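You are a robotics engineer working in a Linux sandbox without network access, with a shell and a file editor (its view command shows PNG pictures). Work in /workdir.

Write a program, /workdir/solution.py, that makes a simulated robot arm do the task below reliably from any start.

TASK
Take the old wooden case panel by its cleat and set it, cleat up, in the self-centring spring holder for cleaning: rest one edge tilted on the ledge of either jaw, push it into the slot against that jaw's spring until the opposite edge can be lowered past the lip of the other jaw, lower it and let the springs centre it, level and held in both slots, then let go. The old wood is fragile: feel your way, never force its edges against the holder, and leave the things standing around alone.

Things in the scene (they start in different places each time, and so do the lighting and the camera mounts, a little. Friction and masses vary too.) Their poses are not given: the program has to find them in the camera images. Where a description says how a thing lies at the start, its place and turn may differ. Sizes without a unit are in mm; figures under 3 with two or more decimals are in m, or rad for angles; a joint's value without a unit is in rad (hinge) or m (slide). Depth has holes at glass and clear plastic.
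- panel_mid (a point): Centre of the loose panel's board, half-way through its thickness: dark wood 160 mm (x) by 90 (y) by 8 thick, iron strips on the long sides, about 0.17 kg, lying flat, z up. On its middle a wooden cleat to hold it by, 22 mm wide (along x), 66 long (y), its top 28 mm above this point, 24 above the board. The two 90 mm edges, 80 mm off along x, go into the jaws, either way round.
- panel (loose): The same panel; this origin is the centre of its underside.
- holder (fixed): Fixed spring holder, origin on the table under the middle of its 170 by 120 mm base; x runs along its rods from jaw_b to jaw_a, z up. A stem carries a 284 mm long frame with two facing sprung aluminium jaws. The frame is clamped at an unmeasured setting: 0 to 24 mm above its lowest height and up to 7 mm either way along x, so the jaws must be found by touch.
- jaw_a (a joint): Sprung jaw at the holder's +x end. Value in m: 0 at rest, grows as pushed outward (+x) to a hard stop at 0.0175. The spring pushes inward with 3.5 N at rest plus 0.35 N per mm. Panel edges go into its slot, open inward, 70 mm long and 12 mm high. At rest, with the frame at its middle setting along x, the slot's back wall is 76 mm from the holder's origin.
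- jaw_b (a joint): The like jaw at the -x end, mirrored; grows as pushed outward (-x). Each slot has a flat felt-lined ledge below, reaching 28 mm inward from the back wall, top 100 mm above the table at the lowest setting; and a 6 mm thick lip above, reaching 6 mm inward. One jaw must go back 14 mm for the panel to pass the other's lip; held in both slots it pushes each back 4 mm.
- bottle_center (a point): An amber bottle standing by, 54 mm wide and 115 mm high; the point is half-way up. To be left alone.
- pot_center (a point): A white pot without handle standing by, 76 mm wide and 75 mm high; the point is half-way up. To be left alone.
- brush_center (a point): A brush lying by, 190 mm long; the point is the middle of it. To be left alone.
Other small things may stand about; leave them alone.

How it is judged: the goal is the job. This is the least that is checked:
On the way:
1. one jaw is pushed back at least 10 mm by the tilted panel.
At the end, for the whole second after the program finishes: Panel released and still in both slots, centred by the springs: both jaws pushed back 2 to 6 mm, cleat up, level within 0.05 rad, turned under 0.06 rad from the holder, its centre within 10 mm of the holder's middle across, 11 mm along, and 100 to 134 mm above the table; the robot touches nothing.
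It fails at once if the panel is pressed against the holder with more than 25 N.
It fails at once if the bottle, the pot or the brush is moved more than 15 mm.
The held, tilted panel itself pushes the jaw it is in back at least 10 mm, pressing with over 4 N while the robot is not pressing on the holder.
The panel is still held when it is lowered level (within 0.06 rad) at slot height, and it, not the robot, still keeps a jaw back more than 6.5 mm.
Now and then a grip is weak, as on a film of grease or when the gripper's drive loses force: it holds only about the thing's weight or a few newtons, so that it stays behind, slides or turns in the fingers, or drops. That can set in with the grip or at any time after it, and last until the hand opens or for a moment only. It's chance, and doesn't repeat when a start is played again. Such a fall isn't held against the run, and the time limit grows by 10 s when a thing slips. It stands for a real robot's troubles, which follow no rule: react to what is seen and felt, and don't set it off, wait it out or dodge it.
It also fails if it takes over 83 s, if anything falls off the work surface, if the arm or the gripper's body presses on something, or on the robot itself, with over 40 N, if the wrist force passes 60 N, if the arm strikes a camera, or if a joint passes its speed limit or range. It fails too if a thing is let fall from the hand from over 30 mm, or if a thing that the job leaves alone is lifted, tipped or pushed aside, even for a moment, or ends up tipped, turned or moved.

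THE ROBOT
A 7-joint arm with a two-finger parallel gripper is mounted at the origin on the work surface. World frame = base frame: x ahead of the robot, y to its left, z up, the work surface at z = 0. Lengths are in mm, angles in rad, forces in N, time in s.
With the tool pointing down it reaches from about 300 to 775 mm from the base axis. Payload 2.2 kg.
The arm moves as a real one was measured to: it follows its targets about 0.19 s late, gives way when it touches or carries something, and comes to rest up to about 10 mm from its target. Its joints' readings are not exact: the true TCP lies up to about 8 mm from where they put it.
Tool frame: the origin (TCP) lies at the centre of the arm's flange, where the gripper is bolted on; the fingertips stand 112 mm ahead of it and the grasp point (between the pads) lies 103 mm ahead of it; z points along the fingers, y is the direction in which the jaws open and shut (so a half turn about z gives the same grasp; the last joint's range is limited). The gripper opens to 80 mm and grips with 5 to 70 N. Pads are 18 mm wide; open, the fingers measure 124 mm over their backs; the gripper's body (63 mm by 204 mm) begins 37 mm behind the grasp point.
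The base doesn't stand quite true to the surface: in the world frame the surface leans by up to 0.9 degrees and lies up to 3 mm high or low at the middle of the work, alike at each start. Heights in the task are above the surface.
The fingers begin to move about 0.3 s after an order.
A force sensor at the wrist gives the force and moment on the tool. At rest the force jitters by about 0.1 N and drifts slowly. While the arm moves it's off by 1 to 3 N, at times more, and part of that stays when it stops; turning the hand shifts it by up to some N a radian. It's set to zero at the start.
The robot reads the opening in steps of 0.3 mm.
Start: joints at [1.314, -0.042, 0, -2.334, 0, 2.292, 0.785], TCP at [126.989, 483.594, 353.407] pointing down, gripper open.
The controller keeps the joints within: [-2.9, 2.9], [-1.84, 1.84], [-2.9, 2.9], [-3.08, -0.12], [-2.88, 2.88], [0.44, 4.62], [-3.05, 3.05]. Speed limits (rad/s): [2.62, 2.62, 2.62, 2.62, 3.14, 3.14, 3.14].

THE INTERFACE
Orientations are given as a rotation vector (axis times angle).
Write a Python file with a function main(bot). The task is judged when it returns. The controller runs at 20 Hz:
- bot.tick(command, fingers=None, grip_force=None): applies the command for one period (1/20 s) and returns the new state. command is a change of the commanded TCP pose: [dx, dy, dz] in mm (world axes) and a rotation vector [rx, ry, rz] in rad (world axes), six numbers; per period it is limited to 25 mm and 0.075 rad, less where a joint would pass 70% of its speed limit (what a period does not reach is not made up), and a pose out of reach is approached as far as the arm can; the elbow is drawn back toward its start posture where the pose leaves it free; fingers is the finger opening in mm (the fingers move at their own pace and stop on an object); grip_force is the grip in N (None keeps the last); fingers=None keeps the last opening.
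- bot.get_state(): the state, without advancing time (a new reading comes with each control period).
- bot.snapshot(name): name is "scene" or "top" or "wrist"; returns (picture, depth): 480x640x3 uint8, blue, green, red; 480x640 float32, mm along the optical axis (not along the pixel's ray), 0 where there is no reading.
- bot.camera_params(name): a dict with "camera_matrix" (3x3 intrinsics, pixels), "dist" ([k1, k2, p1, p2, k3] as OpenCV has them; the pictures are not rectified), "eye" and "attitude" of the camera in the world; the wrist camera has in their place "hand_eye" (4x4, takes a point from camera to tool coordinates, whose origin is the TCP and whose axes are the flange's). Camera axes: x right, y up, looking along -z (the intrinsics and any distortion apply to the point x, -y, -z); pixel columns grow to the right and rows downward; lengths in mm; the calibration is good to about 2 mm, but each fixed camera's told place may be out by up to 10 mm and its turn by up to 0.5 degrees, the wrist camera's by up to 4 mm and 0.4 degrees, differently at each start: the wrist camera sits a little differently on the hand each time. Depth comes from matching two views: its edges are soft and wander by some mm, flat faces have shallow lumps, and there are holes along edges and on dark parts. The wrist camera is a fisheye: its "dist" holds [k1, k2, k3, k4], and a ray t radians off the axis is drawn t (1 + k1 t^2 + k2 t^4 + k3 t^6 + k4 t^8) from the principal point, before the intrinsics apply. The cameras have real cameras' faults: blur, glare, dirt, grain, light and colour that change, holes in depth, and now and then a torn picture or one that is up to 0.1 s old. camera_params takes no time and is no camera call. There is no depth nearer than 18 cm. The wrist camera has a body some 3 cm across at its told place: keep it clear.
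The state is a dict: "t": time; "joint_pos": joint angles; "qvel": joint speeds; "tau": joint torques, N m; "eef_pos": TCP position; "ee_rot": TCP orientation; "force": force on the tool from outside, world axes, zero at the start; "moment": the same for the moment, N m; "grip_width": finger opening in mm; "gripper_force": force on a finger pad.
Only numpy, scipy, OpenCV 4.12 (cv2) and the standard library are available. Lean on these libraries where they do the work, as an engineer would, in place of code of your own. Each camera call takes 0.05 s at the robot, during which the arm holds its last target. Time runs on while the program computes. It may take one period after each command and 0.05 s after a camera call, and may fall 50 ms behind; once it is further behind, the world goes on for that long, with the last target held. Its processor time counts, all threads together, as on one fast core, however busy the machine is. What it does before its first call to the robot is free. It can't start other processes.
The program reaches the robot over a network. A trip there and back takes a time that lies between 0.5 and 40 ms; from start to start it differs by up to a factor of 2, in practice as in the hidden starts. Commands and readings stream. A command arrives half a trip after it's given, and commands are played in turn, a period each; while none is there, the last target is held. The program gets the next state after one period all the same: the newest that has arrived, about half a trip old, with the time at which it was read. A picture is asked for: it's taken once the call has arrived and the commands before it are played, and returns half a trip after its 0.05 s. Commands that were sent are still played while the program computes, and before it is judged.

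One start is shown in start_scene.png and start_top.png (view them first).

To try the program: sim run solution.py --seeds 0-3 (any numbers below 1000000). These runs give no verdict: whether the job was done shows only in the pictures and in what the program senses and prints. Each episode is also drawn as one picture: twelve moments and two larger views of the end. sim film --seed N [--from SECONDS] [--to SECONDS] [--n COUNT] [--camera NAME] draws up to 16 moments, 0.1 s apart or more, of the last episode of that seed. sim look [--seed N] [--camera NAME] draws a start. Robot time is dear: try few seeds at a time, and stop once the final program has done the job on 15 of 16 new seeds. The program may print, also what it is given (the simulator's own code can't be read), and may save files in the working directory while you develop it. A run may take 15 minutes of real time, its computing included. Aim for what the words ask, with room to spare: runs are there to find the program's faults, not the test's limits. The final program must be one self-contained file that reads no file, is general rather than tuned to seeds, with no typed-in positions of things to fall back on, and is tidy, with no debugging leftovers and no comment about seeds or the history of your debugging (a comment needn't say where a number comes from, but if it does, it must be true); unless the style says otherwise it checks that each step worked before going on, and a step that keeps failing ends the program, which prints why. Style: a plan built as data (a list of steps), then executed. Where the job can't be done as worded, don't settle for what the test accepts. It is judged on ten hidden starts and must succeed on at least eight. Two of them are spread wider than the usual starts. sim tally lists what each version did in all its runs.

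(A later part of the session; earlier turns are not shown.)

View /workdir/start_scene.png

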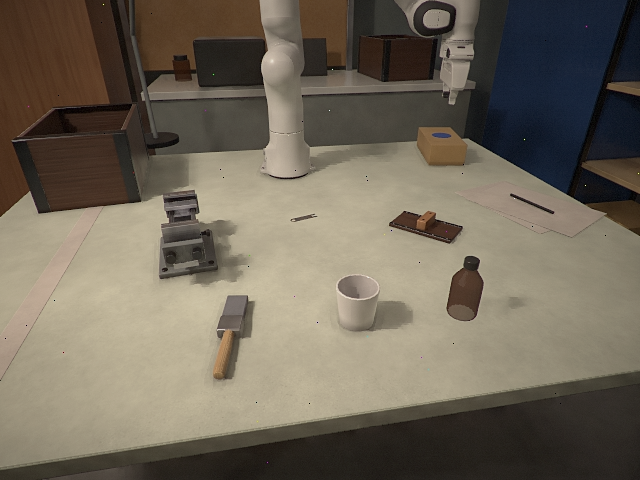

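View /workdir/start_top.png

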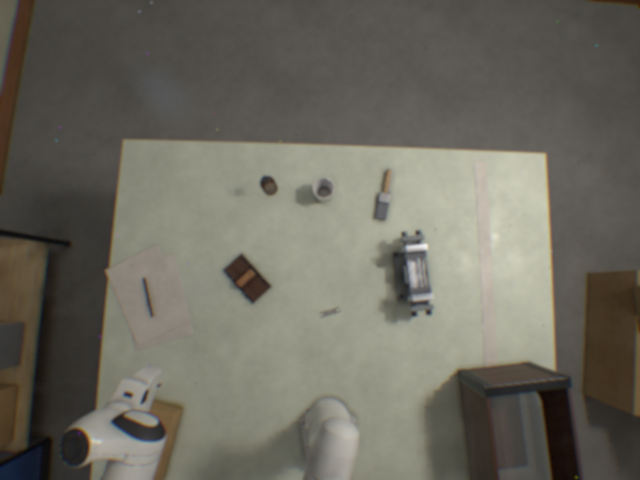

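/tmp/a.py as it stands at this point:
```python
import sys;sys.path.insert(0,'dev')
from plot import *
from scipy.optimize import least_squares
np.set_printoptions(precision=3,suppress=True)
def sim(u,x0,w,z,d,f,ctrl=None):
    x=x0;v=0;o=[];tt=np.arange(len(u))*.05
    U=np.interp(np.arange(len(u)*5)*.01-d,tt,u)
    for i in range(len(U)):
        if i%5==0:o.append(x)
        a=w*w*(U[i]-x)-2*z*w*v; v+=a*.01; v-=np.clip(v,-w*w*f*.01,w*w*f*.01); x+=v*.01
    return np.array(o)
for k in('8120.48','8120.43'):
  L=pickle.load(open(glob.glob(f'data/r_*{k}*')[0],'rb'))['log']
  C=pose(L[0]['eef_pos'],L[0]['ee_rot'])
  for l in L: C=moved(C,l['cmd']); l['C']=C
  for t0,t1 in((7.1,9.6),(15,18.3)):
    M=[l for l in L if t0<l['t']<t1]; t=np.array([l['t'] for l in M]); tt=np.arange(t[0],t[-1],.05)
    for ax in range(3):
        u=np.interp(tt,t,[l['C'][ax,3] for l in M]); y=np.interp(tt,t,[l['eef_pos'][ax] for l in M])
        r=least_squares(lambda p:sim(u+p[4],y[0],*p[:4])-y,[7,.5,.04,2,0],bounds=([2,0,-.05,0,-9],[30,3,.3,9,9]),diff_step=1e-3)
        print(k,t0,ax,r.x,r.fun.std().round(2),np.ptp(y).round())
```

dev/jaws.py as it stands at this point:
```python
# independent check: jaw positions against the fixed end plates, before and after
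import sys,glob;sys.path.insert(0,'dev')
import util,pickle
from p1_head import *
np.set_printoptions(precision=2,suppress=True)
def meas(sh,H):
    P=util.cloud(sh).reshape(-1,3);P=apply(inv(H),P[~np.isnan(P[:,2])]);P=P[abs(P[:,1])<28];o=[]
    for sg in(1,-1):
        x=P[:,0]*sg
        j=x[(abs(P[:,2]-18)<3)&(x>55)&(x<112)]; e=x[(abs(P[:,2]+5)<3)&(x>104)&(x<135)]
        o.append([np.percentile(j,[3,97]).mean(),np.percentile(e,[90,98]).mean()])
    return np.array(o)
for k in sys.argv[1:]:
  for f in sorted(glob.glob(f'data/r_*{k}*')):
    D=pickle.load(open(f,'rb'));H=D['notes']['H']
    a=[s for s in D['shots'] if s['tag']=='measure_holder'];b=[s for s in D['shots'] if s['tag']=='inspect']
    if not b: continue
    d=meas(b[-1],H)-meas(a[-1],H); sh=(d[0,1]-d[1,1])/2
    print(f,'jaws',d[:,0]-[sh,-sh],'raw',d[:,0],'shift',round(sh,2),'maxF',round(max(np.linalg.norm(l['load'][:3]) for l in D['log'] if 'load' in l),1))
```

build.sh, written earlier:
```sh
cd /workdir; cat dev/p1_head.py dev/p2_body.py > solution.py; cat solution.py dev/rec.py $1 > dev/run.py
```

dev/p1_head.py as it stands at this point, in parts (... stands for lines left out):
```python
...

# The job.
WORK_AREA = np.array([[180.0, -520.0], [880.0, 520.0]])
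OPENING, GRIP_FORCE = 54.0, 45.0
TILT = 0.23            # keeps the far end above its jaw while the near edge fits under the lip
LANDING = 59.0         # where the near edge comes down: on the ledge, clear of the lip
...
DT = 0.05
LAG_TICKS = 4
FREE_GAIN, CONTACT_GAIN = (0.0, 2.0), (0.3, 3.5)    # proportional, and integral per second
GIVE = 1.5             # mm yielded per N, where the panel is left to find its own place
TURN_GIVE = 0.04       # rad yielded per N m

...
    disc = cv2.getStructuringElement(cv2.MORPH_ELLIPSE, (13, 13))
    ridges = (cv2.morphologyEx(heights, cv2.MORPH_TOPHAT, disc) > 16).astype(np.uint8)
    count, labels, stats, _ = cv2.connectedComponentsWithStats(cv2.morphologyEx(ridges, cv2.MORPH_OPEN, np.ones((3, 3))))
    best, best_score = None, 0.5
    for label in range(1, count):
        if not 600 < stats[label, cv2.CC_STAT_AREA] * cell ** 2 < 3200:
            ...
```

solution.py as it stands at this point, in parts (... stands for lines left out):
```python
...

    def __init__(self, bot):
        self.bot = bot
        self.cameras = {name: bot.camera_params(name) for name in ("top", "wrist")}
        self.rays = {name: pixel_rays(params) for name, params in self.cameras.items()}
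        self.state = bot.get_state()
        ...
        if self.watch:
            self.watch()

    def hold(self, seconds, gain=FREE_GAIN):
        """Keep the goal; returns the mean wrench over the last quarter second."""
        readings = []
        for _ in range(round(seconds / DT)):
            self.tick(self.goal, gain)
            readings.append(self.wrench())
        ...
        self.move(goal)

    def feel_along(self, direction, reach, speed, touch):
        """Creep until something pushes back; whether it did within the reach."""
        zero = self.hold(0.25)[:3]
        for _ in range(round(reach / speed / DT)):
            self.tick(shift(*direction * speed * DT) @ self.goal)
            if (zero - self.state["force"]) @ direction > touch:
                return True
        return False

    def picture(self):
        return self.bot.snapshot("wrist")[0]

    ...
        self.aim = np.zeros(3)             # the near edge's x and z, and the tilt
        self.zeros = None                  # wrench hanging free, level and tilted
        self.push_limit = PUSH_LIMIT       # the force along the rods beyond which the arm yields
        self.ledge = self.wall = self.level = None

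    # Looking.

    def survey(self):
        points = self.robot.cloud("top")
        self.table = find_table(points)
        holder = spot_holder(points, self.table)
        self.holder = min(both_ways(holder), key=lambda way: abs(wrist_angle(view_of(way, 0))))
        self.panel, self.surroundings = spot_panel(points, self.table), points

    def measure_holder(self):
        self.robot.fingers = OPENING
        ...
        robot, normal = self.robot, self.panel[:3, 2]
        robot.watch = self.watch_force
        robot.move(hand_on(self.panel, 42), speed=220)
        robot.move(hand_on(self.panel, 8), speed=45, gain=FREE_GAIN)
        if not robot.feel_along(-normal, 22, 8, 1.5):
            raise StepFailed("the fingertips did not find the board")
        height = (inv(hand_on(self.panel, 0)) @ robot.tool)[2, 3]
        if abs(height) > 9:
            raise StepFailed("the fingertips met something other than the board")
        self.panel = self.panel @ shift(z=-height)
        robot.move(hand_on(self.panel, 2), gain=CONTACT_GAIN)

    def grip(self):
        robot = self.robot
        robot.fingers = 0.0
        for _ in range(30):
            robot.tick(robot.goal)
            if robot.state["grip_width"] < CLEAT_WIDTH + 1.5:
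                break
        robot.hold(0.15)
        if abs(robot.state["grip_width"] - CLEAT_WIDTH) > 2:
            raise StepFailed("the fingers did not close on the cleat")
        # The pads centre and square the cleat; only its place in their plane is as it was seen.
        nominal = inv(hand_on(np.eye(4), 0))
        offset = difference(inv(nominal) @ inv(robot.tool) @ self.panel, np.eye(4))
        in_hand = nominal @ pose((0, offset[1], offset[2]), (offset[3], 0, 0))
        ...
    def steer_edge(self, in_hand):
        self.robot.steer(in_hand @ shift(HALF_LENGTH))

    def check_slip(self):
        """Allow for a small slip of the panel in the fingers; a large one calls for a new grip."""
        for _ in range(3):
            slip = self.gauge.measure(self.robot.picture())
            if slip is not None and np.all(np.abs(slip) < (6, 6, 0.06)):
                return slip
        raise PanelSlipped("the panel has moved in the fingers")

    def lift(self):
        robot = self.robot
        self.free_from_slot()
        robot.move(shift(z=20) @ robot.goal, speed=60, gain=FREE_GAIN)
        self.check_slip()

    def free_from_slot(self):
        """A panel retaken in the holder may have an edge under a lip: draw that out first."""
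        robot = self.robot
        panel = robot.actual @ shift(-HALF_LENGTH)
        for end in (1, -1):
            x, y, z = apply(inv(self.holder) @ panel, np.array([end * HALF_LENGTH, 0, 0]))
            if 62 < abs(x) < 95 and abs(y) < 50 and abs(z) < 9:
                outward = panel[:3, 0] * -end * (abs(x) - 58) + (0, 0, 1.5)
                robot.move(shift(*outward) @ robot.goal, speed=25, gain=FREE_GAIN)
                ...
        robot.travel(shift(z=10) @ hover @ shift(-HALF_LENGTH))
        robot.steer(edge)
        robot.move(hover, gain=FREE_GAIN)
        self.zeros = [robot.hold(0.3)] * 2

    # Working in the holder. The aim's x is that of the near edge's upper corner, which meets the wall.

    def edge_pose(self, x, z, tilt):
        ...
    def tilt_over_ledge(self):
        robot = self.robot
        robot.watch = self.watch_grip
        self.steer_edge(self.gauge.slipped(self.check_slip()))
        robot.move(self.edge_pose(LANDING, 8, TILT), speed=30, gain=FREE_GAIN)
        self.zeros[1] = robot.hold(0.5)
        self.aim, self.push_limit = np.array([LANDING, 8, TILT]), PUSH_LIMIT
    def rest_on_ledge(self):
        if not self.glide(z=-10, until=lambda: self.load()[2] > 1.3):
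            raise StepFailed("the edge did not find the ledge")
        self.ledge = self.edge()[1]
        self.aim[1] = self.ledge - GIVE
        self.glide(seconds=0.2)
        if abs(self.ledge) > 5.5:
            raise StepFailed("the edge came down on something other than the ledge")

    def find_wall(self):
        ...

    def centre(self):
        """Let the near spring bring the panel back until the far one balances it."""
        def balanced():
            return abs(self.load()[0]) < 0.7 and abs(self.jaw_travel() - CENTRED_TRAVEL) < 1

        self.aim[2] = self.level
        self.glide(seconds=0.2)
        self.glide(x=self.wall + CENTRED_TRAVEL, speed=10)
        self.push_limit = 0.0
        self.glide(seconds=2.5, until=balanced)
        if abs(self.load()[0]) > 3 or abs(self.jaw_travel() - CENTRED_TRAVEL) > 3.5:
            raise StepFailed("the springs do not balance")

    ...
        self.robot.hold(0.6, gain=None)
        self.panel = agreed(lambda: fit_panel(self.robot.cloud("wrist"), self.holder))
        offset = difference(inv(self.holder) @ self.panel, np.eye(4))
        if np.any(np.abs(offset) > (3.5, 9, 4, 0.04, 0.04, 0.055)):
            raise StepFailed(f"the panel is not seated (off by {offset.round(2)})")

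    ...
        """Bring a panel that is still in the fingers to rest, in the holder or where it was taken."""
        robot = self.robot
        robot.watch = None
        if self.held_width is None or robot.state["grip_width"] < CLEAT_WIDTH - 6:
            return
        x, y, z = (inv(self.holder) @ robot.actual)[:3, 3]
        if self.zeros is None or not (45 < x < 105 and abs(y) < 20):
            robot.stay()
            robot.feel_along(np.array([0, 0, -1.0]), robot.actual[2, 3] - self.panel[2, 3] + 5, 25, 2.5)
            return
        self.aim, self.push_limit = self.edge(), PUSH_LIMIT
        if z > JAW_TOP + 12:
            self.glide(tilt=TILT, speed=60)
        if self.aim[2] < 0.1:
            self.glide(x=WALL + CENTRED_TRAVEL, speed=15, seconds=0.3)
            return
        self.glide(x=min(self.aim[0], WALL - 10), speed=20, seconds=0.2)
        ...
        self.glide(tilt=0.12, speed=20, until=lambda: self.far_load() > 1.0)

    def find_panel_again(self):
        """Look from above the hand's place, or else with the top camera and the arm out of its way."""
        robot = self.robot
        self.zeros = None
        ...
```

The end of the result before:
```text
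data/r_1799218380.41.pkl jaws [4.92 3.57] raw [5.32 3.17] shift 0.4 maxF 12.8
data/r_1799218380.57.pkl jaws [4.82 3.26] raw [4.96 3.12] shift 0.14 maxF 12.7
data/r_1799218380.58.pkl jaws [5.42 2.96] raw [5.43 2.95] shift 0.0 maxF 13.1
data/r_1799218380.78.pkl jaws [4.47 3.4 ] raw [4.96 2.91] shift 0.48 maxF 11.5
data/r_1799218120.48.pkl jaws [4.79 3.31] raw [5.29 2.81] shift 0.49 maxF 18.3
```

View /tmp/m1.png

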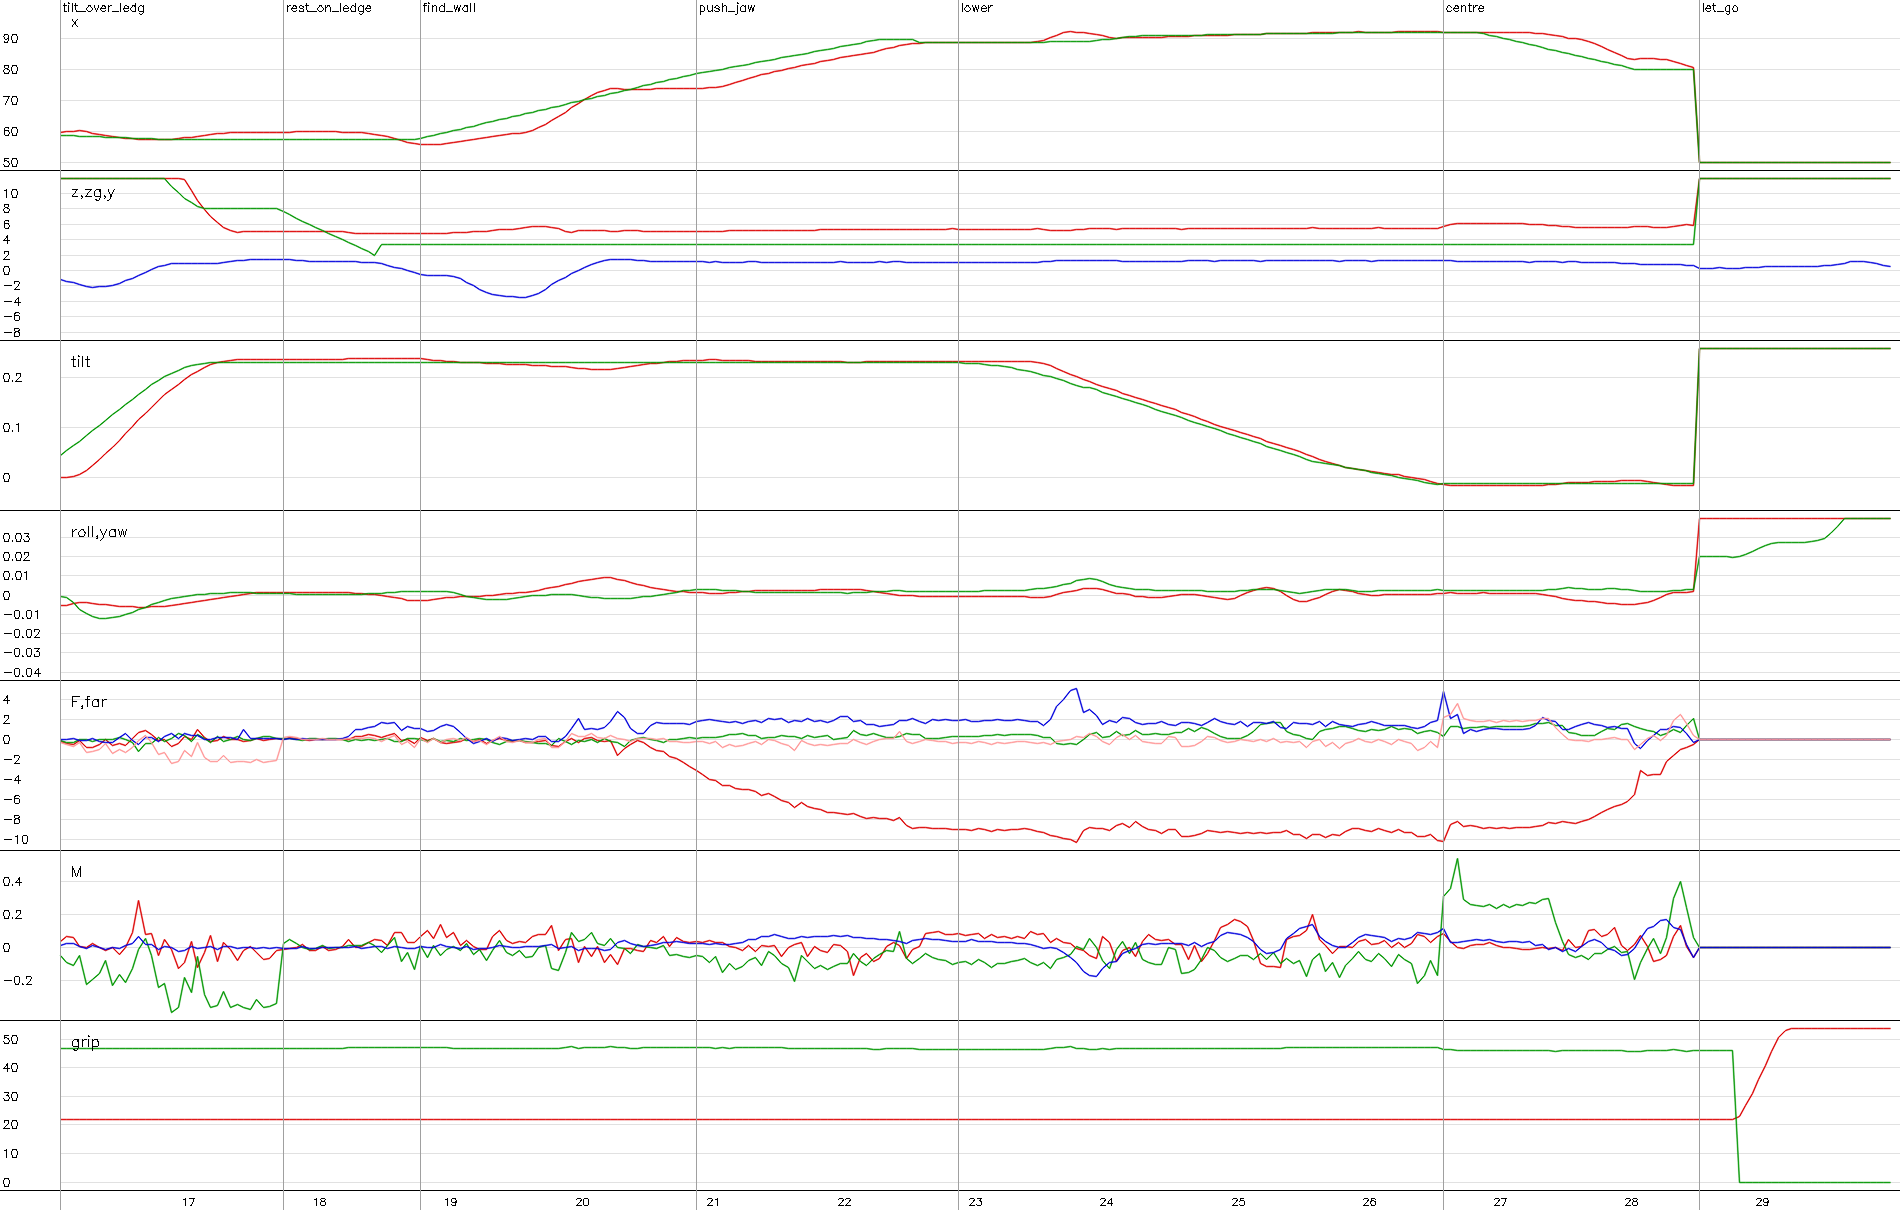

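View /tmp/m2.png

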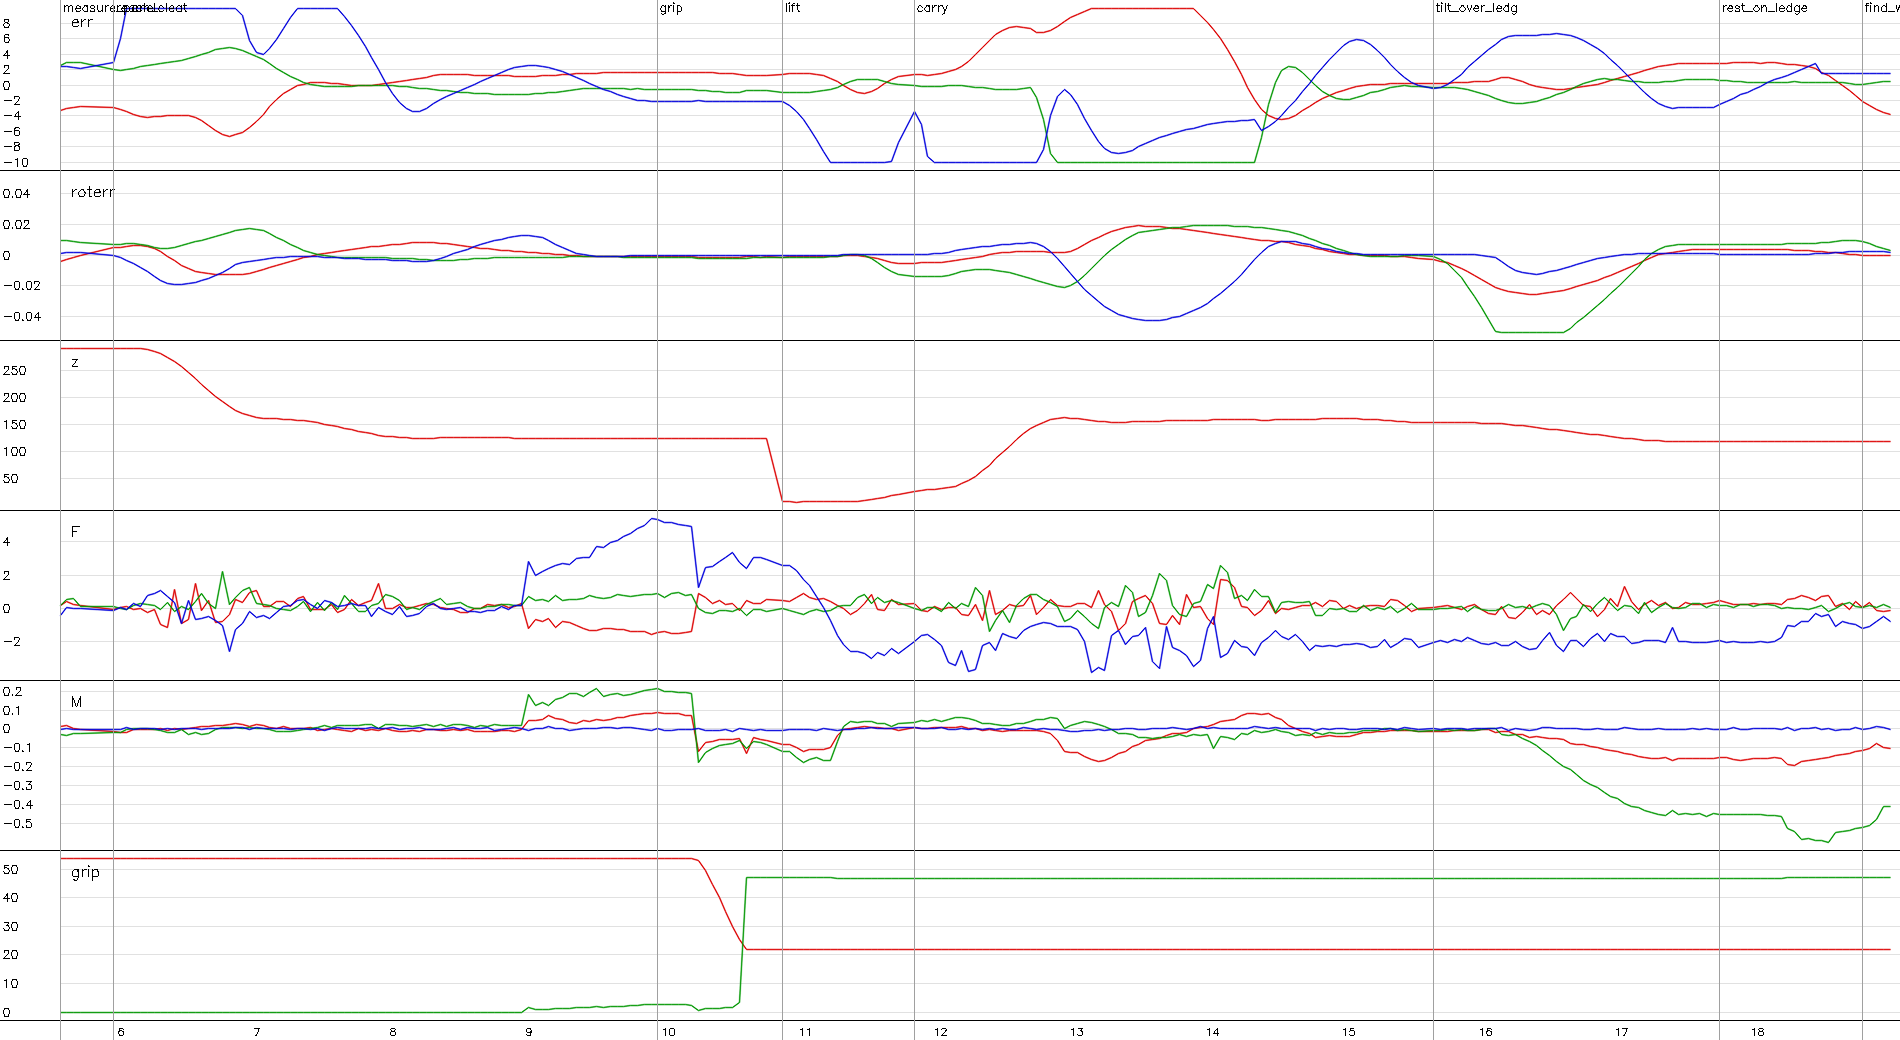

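```bash
cd /workdir; python3 - <<'E'
def sub(s,a,b):
    assert s.count(a)==1,(s.count(a),a); return s.replace(a,b)
s=open('dev/p1_head.py').read()
s=sub(s,"best, best_score = None, 0.5","best, best_score = None, 0.4")
open('dev/p1_head.py','w').write(s)
s=open('dev/p2_body.py').read()
s=sub(s,'for name in ("top", "wrist")}','for name in ("top", "scene", "wrist")}')
s=sub(s,'''            if (zero - self.state["force"]) @ direction > touch:
                return True
''','''            if (zero - self.state["force"]) @ direction > touch:
                self.stay()
                self.trim[:3] -= direction * EASE_OFF
                return True
''')
s=sub(s,'''"""Creep until something pushes back; whether it did within the reach."""''','''"""Creep until something pushes back, and ease off there; whether it did within the reach."""''')
s=sub(s,'''        points = self.robot.cloud("top")
        self.table = find_table(points)
        holder = spot_holder(points, self.table)
        self.holder = min(both_ways(holder), key=lambda way: abs(wrist_angle(view_of(way, 0))))
        self.panel, self.surroundings = spot_panel(points, self.table), points
''','''        self.table = find_table(self.robot.cloud("top"))
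        holder = self.spot(spot_holder, FIXED_VIEWS)
        self.holder = min(both_ways(holder), key=lambda way: abs(wrist_angle(view_of(way, 0))))
        self.panel = self.spot(spot_panel, FIXED_VIEWS)

    def spot(self, spotter, cameras):
        """A rough pose from the first of these pictures that shows the thing."""
        for camera in cameras:
            self.surroundings = self.robot.cloud(camera)
            try:
                return spotter(self.surroundings, self.table)
            except StepFailed as error:
                failure = error
        raise failure
''')
s=sub(s,'''        self.panel = self.panel @ shift(z=-height)
        robot.move(hand_on(self.panel, 2), gain=CONTACT_GAIN)
''','''        self.panel = self.panel @ shift(z=-height)
        if self.gauge is None:
            # The panel lies firmly on the table, so the difference is the wrist camera's error.
            camera = robot.cameras["wrist"]
            camera["hand_eye"] = shift(z=height) @ camera["hand_eye"]
            self.holder = self.holder @ shift(z=-height)
        robot.move(hand_on(self.panel, 1.5), gain=FREE_GAIN)
''')
s=sub(s,'''    def check_slip(self):
        """Allow for a small slip of the panel in the fingers; a large one calls for a new grip."""
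        for _ in range(3):
            slip = self.gauge.measure(self.robot.picture())
            if slip is not None and np.all(np.abs(slip) < (6, 6, 0.06)):
                return slip
''','''    def check_slip(self, tolerance=6.0):
        """Allow for a small slip of the panel in the fingers; a larger one calls for a new grip."""
        for _ in range(3):
            slip = self.gauge.measure(self.robot.picture())
            if slip is not None and np.all(np.abs(slip) < (tolerance, tolerance, 0.06)):
                self.steer_edge(self.gauge.slipped(slip))
                return
''')
s=sub(s,"        self.steer_edge(self.gauge.slipped(self.check_slip()))\n","        self.check_slip()\n")
s=sub(s,'''gain=FREE_GAIN)
        self.check_slip()

    def free_from''','''gain=FREE_GAIN)
        self.check_slip(tolerance=2.0)

    def free_from''')
s=sub(s,'''        robot = self.robot
        panel = robot.actual @ shift(-HALF_LENGTH)
''','''        robot = self.robot
        if self.zeros and np.all(np.abs(self.edge() - (HALF_LENGTH, 0, 0)) < (6, 4, 0.04)):
            self.aim, self.push_limit = self.edge(), PUSH_LIMIT
            self.glide(x=self.wall + TRAVEL, seconds=1.0)
            self.glide(tilt=0.17, speed=16, seconds=0.3)
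        panel = robot.actual @ shift(-HALF_LENGTH)
''')
s=sub(s,'"""A panel retaken in the holder may have an edge under a lip: draw that out first."""','"""A panel retaken in the holder may have an edge under a lip, or both: draw it out first."""')
s=sub(s,"62 < abs(x) < 95","62 < abs(x) < 100")
s=sub(s,"        self.ledge = self.wall = self.level = None\n","        self.over_holder = False\n        self.ledge, self.wall, self.level = 0.0, WALL, 0.0    # as seen, until they are felt\n")
s=sub(s,"        self.zeros = [robot.hold(0.3)] * 2\n","        self.zeros = [robot.hold(0.3)] * 2\n        self.over_holder = True\n")
s=sub(s,'''        self.ledge = self.edge()[1]
        self.aim[1] = self.ledge - GIVE
        self.glide(seconds=0.2)
        if abs(self.ledge) > 5.5:
''','''        self.aim[1] = self.edge()[1] - GIVE
        self.glide(seconds=0.2)
        self.check_slip()
        self.ledge = self.edge()[1]
        self.aim[1] = self.ledge - GIVE
        if abs(self.ledge) > 6:
''')
s=sub(s,'''        def balanced():
            return abs(self.load()[0]) < 0.7 and abs(self.jaw_travel() - CENTRED_TRAVEL) < 1

''','')
s=sub(s,'''        self.glide(x=self.wall + CENTRED_TRAVEL, speed=10)
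        self.push_limit = 0.0
        self.glide(seconds=2.5, until=balanced)
''','''        self.glide(x=self.wall + CENTRED_TRAVEL - 0.5, speed=10)
        self.push_limit = 0.0
        self.glide(seconds=2, until=lambda: self.jaw_travel() < CENTRED_TRAVEL + 0.3 and self.load()[0] > -1)
''')
s=sub(s,"(3.5, 9, 4, 0.04, 0.04, 0.055)","(2.2, 9, 4, 0.04, 0.04, 0.055)")
s=sub(s,'''        if self.held_width is None or robot.state["grip_width"] < CLEAT_WIDTH - 6:
            return
        x, y, z = (inv(self.holder) @ robot.actual)[:3, 3]
        if self.zeros is None or not (45 < x < 105 and abs(y) < 20):
            robot.stay()
            robot.feel_along(np.array([0, 0, -1.0]), robot.actual[2, 3] - self.panel[2, 3] + 5, 25, 2.5)
            return
        self.aim, self.push_limit = self.edge(), PUSH_LIMIT
        if z > JAW_TOP + 12:
''','''        if self.held_width is None:
            return
        if robot.state["grip_width"] < CLEAT_WIDTH - 6:
            robot.hold(0.4, gain=None)
            return
        if not self.over_holder:
            robot.stay()
            height = (robot.actual @ shift(-HALF_LENGTH) - self.panel)[2, 3]
            robot.feel_along(np.array([0, 0, -1.0]), height + 5, 20, 2.5)
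            return
        self.aim, self.push_limit = self.edge(), PUSH_LIMIT
        if self.aim[1] > JAW_TOP + 12:
''')
s=sub(s,"self.glide(x=WALL + CENTRED_TRAVEL, speed=15","self.glide(x=self.wall + CENTRED_TRAVEL, speed=15")
a=s.index('        robot = self.robot\n        self.zeros = None'); b=s.index('\n\nStep = ')
s=s[:a]+'''        robot = self.robot
        self.over_holder = False
        robot.move(pose((*robot.tool[:2, 3], self.holder[2, 3] + 270), (0, 0, heading(robot.tool))) @ turn(x=np.pi))
        robot.hold(0.4, gain=None)
        try:
            self.panel = self.spot(spot_panel, ("wrist", "wrist"))
        except StepFailed:
            robot.travel(self.home)
            robot.hold(0.4, gain=None)
            self.panel = self.spot(spot_panel, FIXED_VIEWS)
'''+s[b:]
s=s.replace("or else with the top camera and the arm out of its way","or else with the fixed cameras and the arm out of their way")
open('dev/p2_body.py','w').write(s)
s=open('dev/p1_head.py').read()
s=sub(s,"OPENING, GRIP","FIXED_VIEWS = (\"top\", \"top\", \"top\", \"scene\", \"scene\")\nOPENING, GRIP")
s=sub(s,"GIVE = 1.5 ","EASE_OFF = 3.0         # the command is taken back this far after a touch\nGIVE = 1.5 ")
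open('dev/p1_head.py','w').write(s)
E
cat > dev/fault.py <<'E'

# ---- injected faults (development only); the kind is chosen by a counter file
import os as _os
def _pick():
    kinds=open('/workdir/dev/kinds').read().split()
    for i,k in enumerate(kinds):
        try: _os.close(_os.open(f'/workdir/dev/lock_{i}',_os.O_CREAT|_os.O_EXCL)); return k
        except FileExistsError: pass
_kind=_pick(); _st={'n':0,'done':False}
_otick=_Rec.tick
def _ftick(s,c,fingers=None,grip_force=None):
    what,tag,at=_kind.split(':'); at=int(at)
    if not _st['done'] and (s.tag==tag or _st['n']):
        _st['n']+=1; n=_st['n']-at
        if n==0: print('FAULT',_kind,s.b.get_state()['t'])
        if n>=0:
            if what=='drop':
                if n<8: fingers=24.5
                else: _st['done']=True
            if what=='weak':
                grip_force=5
                if fingers>30: _st['done']=True
            if what=='slide':
                _st['done']=True
                for i in range(14): s.b.tick(np.zeros(6),30,grip_force)
                for i in range(10): s.b.tick(np.array([0,0,.6,0,0,0]),30,grip_force)
                for i in range(20): s.b.tick(np.zeros(6),0,grip_force)
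                for i in range(1): s.b.tick(np.array([0,0,-6,0,0,0]),0,grip_force)
    st=_otick(s,c,fingers,grip_force)
    if what=='drop' and _st['n']>=at and not _st['done']: st=dict(st,grip_width=21.8,gripper_force=45.)
    return st
_Rec.tick=_ftick
_om=SlipGauge.measure
def _m(s,p):
    r=_om(s,p)
    if r is None or np.any(r): print('  slip',r)
    return r
SlipGauge.measure=_m
E
rm -f dev/lock_*; echo "drop:lift:3 drop:carry:45 weak:push_jaw:5 drop:lower:15" > dev/kinds; sh dev/build.sh dev/fault.py; sim run dev/run.py --seeds 7-10
```

```text
seed 7: ran (50.96 s, 1.44 s of it while the program computed)
  peaks (forces smoothed over 0.04 s; joint_speed as a share of its limit): {'wrist_N': 11.99, 'joint_speed': 0.25}
  printed:
     13.8 grip [-0.     0.389 -0.005 -0.     0.    -0.   ]
    FAULT drop:lift:3 13.9667
    14.4 s: 'lift' failed: the cleat no longer sits between the pads
     24.9 grip [ 0.     0.553 -0.077  0.001 -0.    -0.   ]
     34.5 rest_on_ledge 0.419
     36.8 find_wall 76.997
     38.8 push_jaw [15.027  0.427  0.233] [-8.704 -0.203  1.745 -0.001 -0.03  -0.033]
     42.5 lower [16.308  0.803 -0.008] [-8.588 -0.06   1.894 -0.095  0.366 -0.069]
     46.2 centre [ 4.363  0.873 -0.008] [ 0.142 -0.063  1.472 -0.063  0.147 -0.099]
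     49.5 inspect [ 0.971  0.638  0.942 -0.005 -0.007 -0.002]
    Done at 49.5 s: the panel sits centred in both slots.
    saved /workdir/data/r_1799218591.47.pkl
seed 8: ran (81.48 s, 1.62 s of it while the program computed)
  peaks (forces smoothed over 0.04 s; joint_speed as a share of its limit): {'wrist_N': 13.5, 'joint_speed': 0.39}
  printed:
     12.3 grip [-0.    -1.299  0.036 -0.    -0.     0.   ]
    FAULT drop:carry:45 15.5583
    16.0 s: 'carry to the holder' failed: the cleat no longer sits between the pads
     36.5 grip [ 0.    -0.229 -0.744 -0.    -0.    -0.   ]
      slip None
      slip None
      slip None
    43.7 s: 'tilt over the ledge' failed: the panel has moved in the fingers
     57.4 grip [-0.    -0.082 -1.49  -0.001  0.     0.   ]
     65.6 rest_on_ledge 0.762
     67.9 find_wall 76.597
     69.8 push_jaw [15.146  0.639  0.23 ] [-9.192 -0.438  1.81   0.018 -0.124 -0.056]
     73.6 lower [16.265  0.731 -0.014] [-9.866 -0.303  4.186  0.037  0.268 -0.028]
     76.7 centre [ 4.222  0.79  -0.015] [ 0.336  0.02   0.72  -0.036  0.008 -0.027]
     80.0 inspect [ 0.479 -0.076  0.228  0.001 -0.014  0.001]
    Done at 80.0 s: the panel sits centred in both slots.
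    saved /workdir/data/r_1799218591.68.pkl
seed 9: ran (62.71 s, 2.12 s of it while the program computed)
  peaks (forces smoothed over 0.04 s; joint_speed as a share of its limit): {'wrist_N': 11.4, 'joint_speed': 0.32}
  printed:
     15.3 grip [ 0.     0.681 -0.594  0.004  0.     0.   ]
     24.3 rest_on_ledge 0.618
     26.3 find_wall 74.167
    FAULT weak:push_jaw:5 26.5417
     26.8 push_jaw [4.611 0.633 0.234] [-5.457  0.416  2.757 -0.086 -0.016 -0.032]
    26.8 s: 'push the jaw back' failed: the grip has lost its force
     39.0 grip [-0.     0.223 -1.398  0.002  0.    -0.   ]
     48.2 rest_on_ledge 0.405
     50.2 find_wall 74.125
     52.1 push_jaw [14.803  0.648  0.234] [-8.865 -0.321  1.961  0.051 -0.075 -0.006]
     55.8 lower [16.121  0.951 -0.011] [-8.437 -0.649  1.941 -0.026  0.383 -0.007]
     58.0 centre [ 4.296  1.362 -0.013] [ 0.227 -0.737  0.742 -0.076  0.026 -0.018]
     61.3 inspect [ 0.513  0.393  0.777 -0.006 -0.014 -0.005]
    Done at 61.3 s: the panel sits centred in both slots.
    saved /workdir/data/r_1799218591.80.pkl
seed 10: ran (65.15 s, 2.12 s of it while the program computed)
  peaks (forces smoothed over 0.04 s; joint_speed as a share of its limit): {'wrist_N': 11.73, 'joint_speed': 0.22}
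  printed:
     13.2 grip [-0.    -1.768  0.11  -0.001  0.    -0.   ]
     23.0 rest_on_ledge 0.268
     25.5 find_wall 78.604
     27.4 push_jaw [14.597  1.275  0.232] [-8.766  0.02   2.133 -0.035 -0.094 -0.004]
    FAULT drop:lower:15 28.1083
     28.6 lower [18.495  0.599  0.184] [-8.619 -0.298  3.326 -0.078  0.039  0.009]
    28.6 s: 'lower the far edge' failed: the cleat no longer sits between the pads
     41.3 grip [ 0.     0.928 -0.198 -0.002 -0.     0.   ]
     49.5 rest_on_ledge 0.484
     52.0 find_wall 78.571
     53.9 push_jaw [15.026  0.575  0.231] [-8.916 -0.507  1.565 -0.001 -0.071  0.045]
     57.8 lower [16.292  0.942 -0.016] [-8.864  0.355  1.84  -0.059  0.234  0.027]
     60.5 centre [ 4.277  0.871 -0.015] [-0.002 -0.139  1.357  0.003  0.118  0.207]
     63.7 inspect [ 1.092  0.749  0.181 -0.005 -0.01   0.006]
    Done at 63.7 s: the panel sits centred in both slots.
    saved /workdir/data/r_1799218592.30.pkl
seed 7 drawn, picture: /workdir/pics/film_21_7.png
seed 8 drawn, picture: /workdir/pics/film_21_8.png
seed 9 drawn, picture: /workdir/pics/film_21_9.png
seed 10 drawn, picture: /workdir/pics/film_21_10.png
4 run
```

View /workdir/pics/film_21_8.png

```bash
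cd /workdir; cat > /tmp/a.py <<'E'
import sys,glob,pickle;sys.path.insert(0,'.')
from solution import *
np.set_printoptions(precision=2,suppress=True,linewidth=170)
for f in sorted(glob.glob('data/r_*'))[10:]:
    D=pickle.load(open(f,'rb')); k=0; ims=[]
    if '8591.68' in f:
        p=None
        for l in D['log']:
            if l['tag']!=p: p=l['tag']; print(round(l['t'],1),p,end='; ')
        print()
    for s in D['shots']:
        if s['tag']=='grip': g=SlipGauge(s['cp'],D['notes']['inhand'][k],s['im']); k+=1
        if s['tag'] in('grip','lift','tilt_over_ledge','rest_on_ledge') :
            cur=detail(s['im']); o=[]
            for px in g.pixels:
                t=cv2.getRectSubPix(g.reference,(35,35),tuple(px)); w=cv2.getRectSubPix(cur,(115,115),tuple(px)); m=cv2.matchTemplate(w,t,cv2.TM_CCOEFF_NORMED)
                _,sc,_,pl=cv2.minMaxLoc(m); o.append(f'{sc:.2f}/{m[38:43,38:43].max():.2f}({pl[0]-40},{pl[1]-40})')
            if s['tag']!='grip': print(f[-11:-4],s['tag'][:6],*o)
            im=s['im'].copy()
            for px in g.pixels: cv2.rectangle(im,tuple((px-17).astype(int)),tuple((px+17).astype(int)),(0,255,0))
            ims.append(im[150:])
    if '8591.68' in f: ims+=[ims[0]*0]*(-len(ims)%3); cv2.imwrite('/tmp/m3.png',np.vstack([np.hstack(ims[i:i+3]) for i in range(0,len(ims),3)]))
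E
python3 /tmp/a.py; python3 dev/jaws.py 859
```

View /tmp/m3.png

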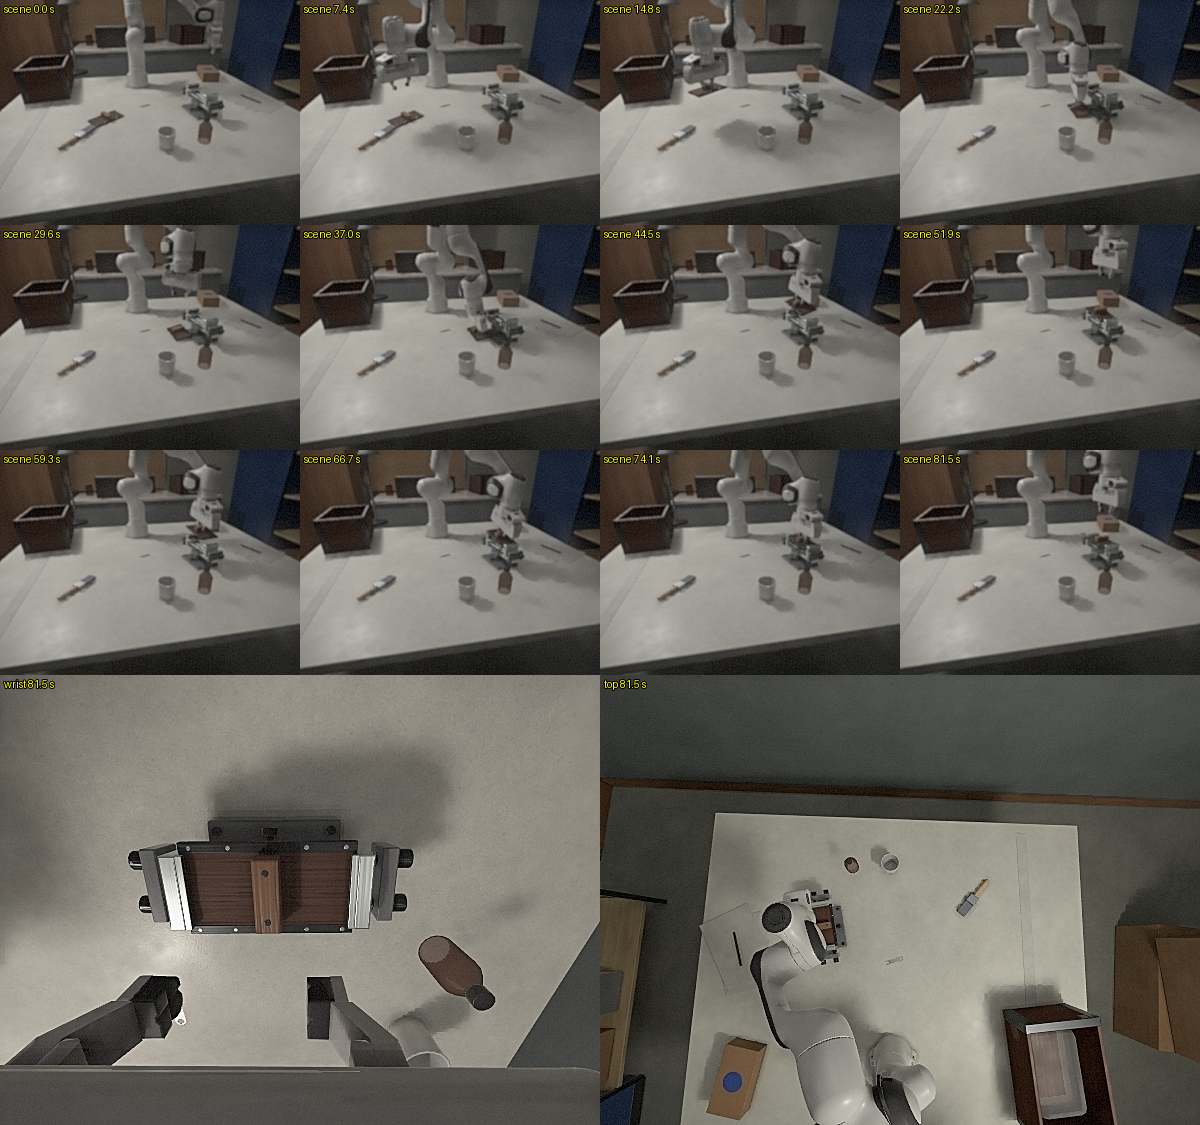

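```text
8120.43 lift 0.99/0.99(0,0) 1.00/1.00(0,0) 0.96/0.96(0,0) 1.00/1.00(0,0)
8120.43 tilt_o 0.95/0.95(0,0) 0.95/0.95(0,-1) 0.66/0.21(-40,-6) 0.78/0.78(-1,1)
8120.43 lift 1.00/1.00(0,0) 1.00/1.00(0,0) 0.99/0.99(0,0) 1.00/1.00(0,0)
8120.43 tilt_o 1.00/1.00(0,0) 1.00/1.00(0,0) 0.99/0.99(0,0) 1.00/1.00(0,0)
8120.43 lift 1.00/1.00(0,0) 1.00/1.00(0,0) 1.00/1.00(0,0) 1.00/1.00(0,0)
8120.43 tilt_o 1.00/1.00(0,0) 1.00/1.00(0,0) 1.00/1.00(0,0) 1.00/1.00(0,0)
8120.48 lift 0.99/0.99(0,0) 1.00/1.00(0,0) 1.00/1.00(0,0) 1.00/1.00(0,0)
8120.48 tilt_o 0.79/0.79(1,-1) 0.95/0.95(0,0) 0.93/0.93(0,-1) 0.93/0.93(-1,0)
8120.48 lift 1.00/1.00(0,0) 1.00/1.00(0,0) 1.00/1.00(0,0) 1.00/1.00(0,0)
8120.48 tilt_o 1.00/1.00(0,0) 1.00/1.00(0,0) 1.00/1.00(0,0) 1.00/1.00(0,0)
8380.41 lift 1.00/1.00(0,0) 0.98/0.98(0,0) 0.99/0.99(0,0) 0.97/0.97(0,0)
8380.41 tilt_o 0.71/0.70(31,0) 0.97/0.97(0,0) 0.98/0.98(0,0) 0.94/0.94(0,0)
8380.57 lift 1.00/1.00(0,0) 0.99/0.99(0,0) 0.97/0.97(0,0) 1.00/1.00(0,0)
8380.57 tilt_o 0.95/0.95(1,0) 0.95/0.95(0,0) 0.65/0.25(-28,-6) 0.79/0.79(-1,1)
8380.58 lift 0.99/0.99(0,0) 1.00/1.00(0,0) 0.99/0.99(0,0) 1.00/1.00(0,0)
8380.58 tilt_o 0.97/0.97(-1,0) 0.87/0.87(-2,-1) 0.65/0.32(-1,-33) 0.92/0.92(-1,1)
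8380.78 lift 1.00/1.00(0,0) 1.00/1.00(0,0) 1.00/1.00(0,0) 0.99/0.99(0,0)
8380.78 tilt_o 0.96/0.96(0,0) 0.99/0.99(0,0) 0.99/0.99(0,0) 0.98/0.98(0,0)
8591.47 lift 1.00/1.00(0,0) 1.00/1.00(0,0) 1.00/1.00(0,0) 0.99/0.99(0,0)
8591.47 tilt_o 0.92/0.92(1,-1) 0.89/0.89(1,-1) 0.95/0.95(1,-1) 0.93/0.93(0,1)
8591.47 rest_o 0.94/0.94(1,-1) 0.89/0.89(0,-1) 0.94/0.94(1,-1) 0.95/0.95(0,1)
1.1 measure_holder; 3.9 measure_panel; 7.0 reach_cleat; 11.5 grip; 12.4 lift; 13.4 carry; 16.1 set_down; 23.2 let_go; 25.0 find_panel_again; 26.5 measure_panel; 31.1 reach_cleat; 35.7 grip; 36.6 lift; 37.6 carry; 44.0 set_down; 47.6 let_go; 49.2 find_panel_again; 50.6 measure_panel; 52.3 reach_cleat; 56.6 grip; 57.5 lift; 58.5 carry; 61.6 tilt_over_ledge; 63.7 rest_on_ledge; 65.7 find_wall; 67.9 push_jaw; 69.8 lower; 73.6 centre; 76.7 let_go; 78.3 inspect; 
8591.68 lift 1.00/1.00(0,0) 1.00/1.00(0,0) 1.00/1.00(0,0) 1.00/1.00(0,0)
8591.68 lift 1.00/1.00(0,0) 1.00/1.00(0,0) 1.00/1.00(0,0) 1.00/1.00(0,0)
8591.68 tilt_o 0.76/0.33(-24,13) 0.91/0.91(0,2) 0.90/0.12(11,-2) 0.84/0.41(-1,23)
8591.68 tilt_o 0.77/0.33(-24,13) 0.91/0.91(0,2) 0.90/0.11(11,-2) 0.83/0.40(-1,23)
8591.68 tilt_o 0.76/0.34(-24,13) 0.91/0.91(0,2) 0.89/0.10(11,-2) 0.83/0.40(-1,23)
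8591.68 lift 1.00/1.00(0,0) 1.00/1.00(0,0) 0.99/0.99(0,0) 1.00/1.00(0,0)
8591.68 tilt_o 0.98/0.98(0,0) 1.00/1.00(0,0) 0.99/0.99(0,0) 0.98/0.98(0,0)
8591.68 rest_o 0.94/0.94(0,0) 0.99/0.99(0,0) 0.99/0.99(0,0) 0.99/0.99(0,0)
8591.80 lift 1.00/1.00(0,0) 1.00/1.00(0,0) 1.00/1.00(0,0) 1.00/1.00(0,0)
8591.80 tilt_o 0.92/0.92(0,0) 0.95/0.95(0,0) 0.98/0.98(0,0) 0.91/0.91(-2,0)
8591.80 rest_o 0.91/0.91(0,0) 0.91/0.91(0,-1) 0.95/0.95(0,0) 0.90/0.90(0,0)
8591.80 lift 1.00/1.00(0,0) 1.00/1.00(0,0) 1.00/1.00(0,0) 1.00/1.00(0,0)
8591.80 tilt_o 0.99/0.99(0,0) 1.00/1.00(0,0) 0.99/0.99(0,0) 0.97/0.97(0,0)
8591.80 rest_o 0.99/0.99(0,0) 1.00/1.00(0,0) 1.00/1.00(0,0) 0.97/0.97(0,0)
8592.30 lift 0.98/0.98(0,0) 0.99/0.99(0,0) 0.98/0.98(-1,-1) 0.96/0.96(1,0)
8592.30 tilt_o 0.82/0.82(-1,0) 0.91/0.91(-1,-2) 0.92/0.92(-1,-1) 0.46/-0.31(40,-16)
8592.30 rest_o 0.85/0.85(-1,-1) 0.92/0.92(-1,-1) 0.89/0.89(-1,-1) 0.44/-0.12(38,-40)
8592.30 lift 1.00/1.00(0,0) 1.00/1.00(0,0) 0.99/0.99(0,0) 1.00/1.00(0,0)
8592.30 tilt_o 0.99/0.99(0,0) 0.99/0.99(0,0) 0.98/0.98(0,0) 0.98/0.98(0,0)
8592.30 rest_o 0.99/0.99(0,0) 0.99/0.99(0,0) 0.99/0.99(0,0) 0.97/0.97(0,0)
data/r_1799218591.47.pkl jaws [4.65 3.12] raw [4.89 2.87] shift 0.24 maxF 13.7
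data/r_1799218591.68.pkl jaws [4.04 3.81] raw [4.34 3.5 ] shift 0.3 maxF 13.0
data/r_1799218591.80.pkl jaws [4.71 3.69] raw [4.64 3.77] shift -0.08 maxF 12.8
data/r_1799218592.30.pkl jaws [4.18 4.13] raw [5.14 3.17] shift 0.96 maxF 13.7
```

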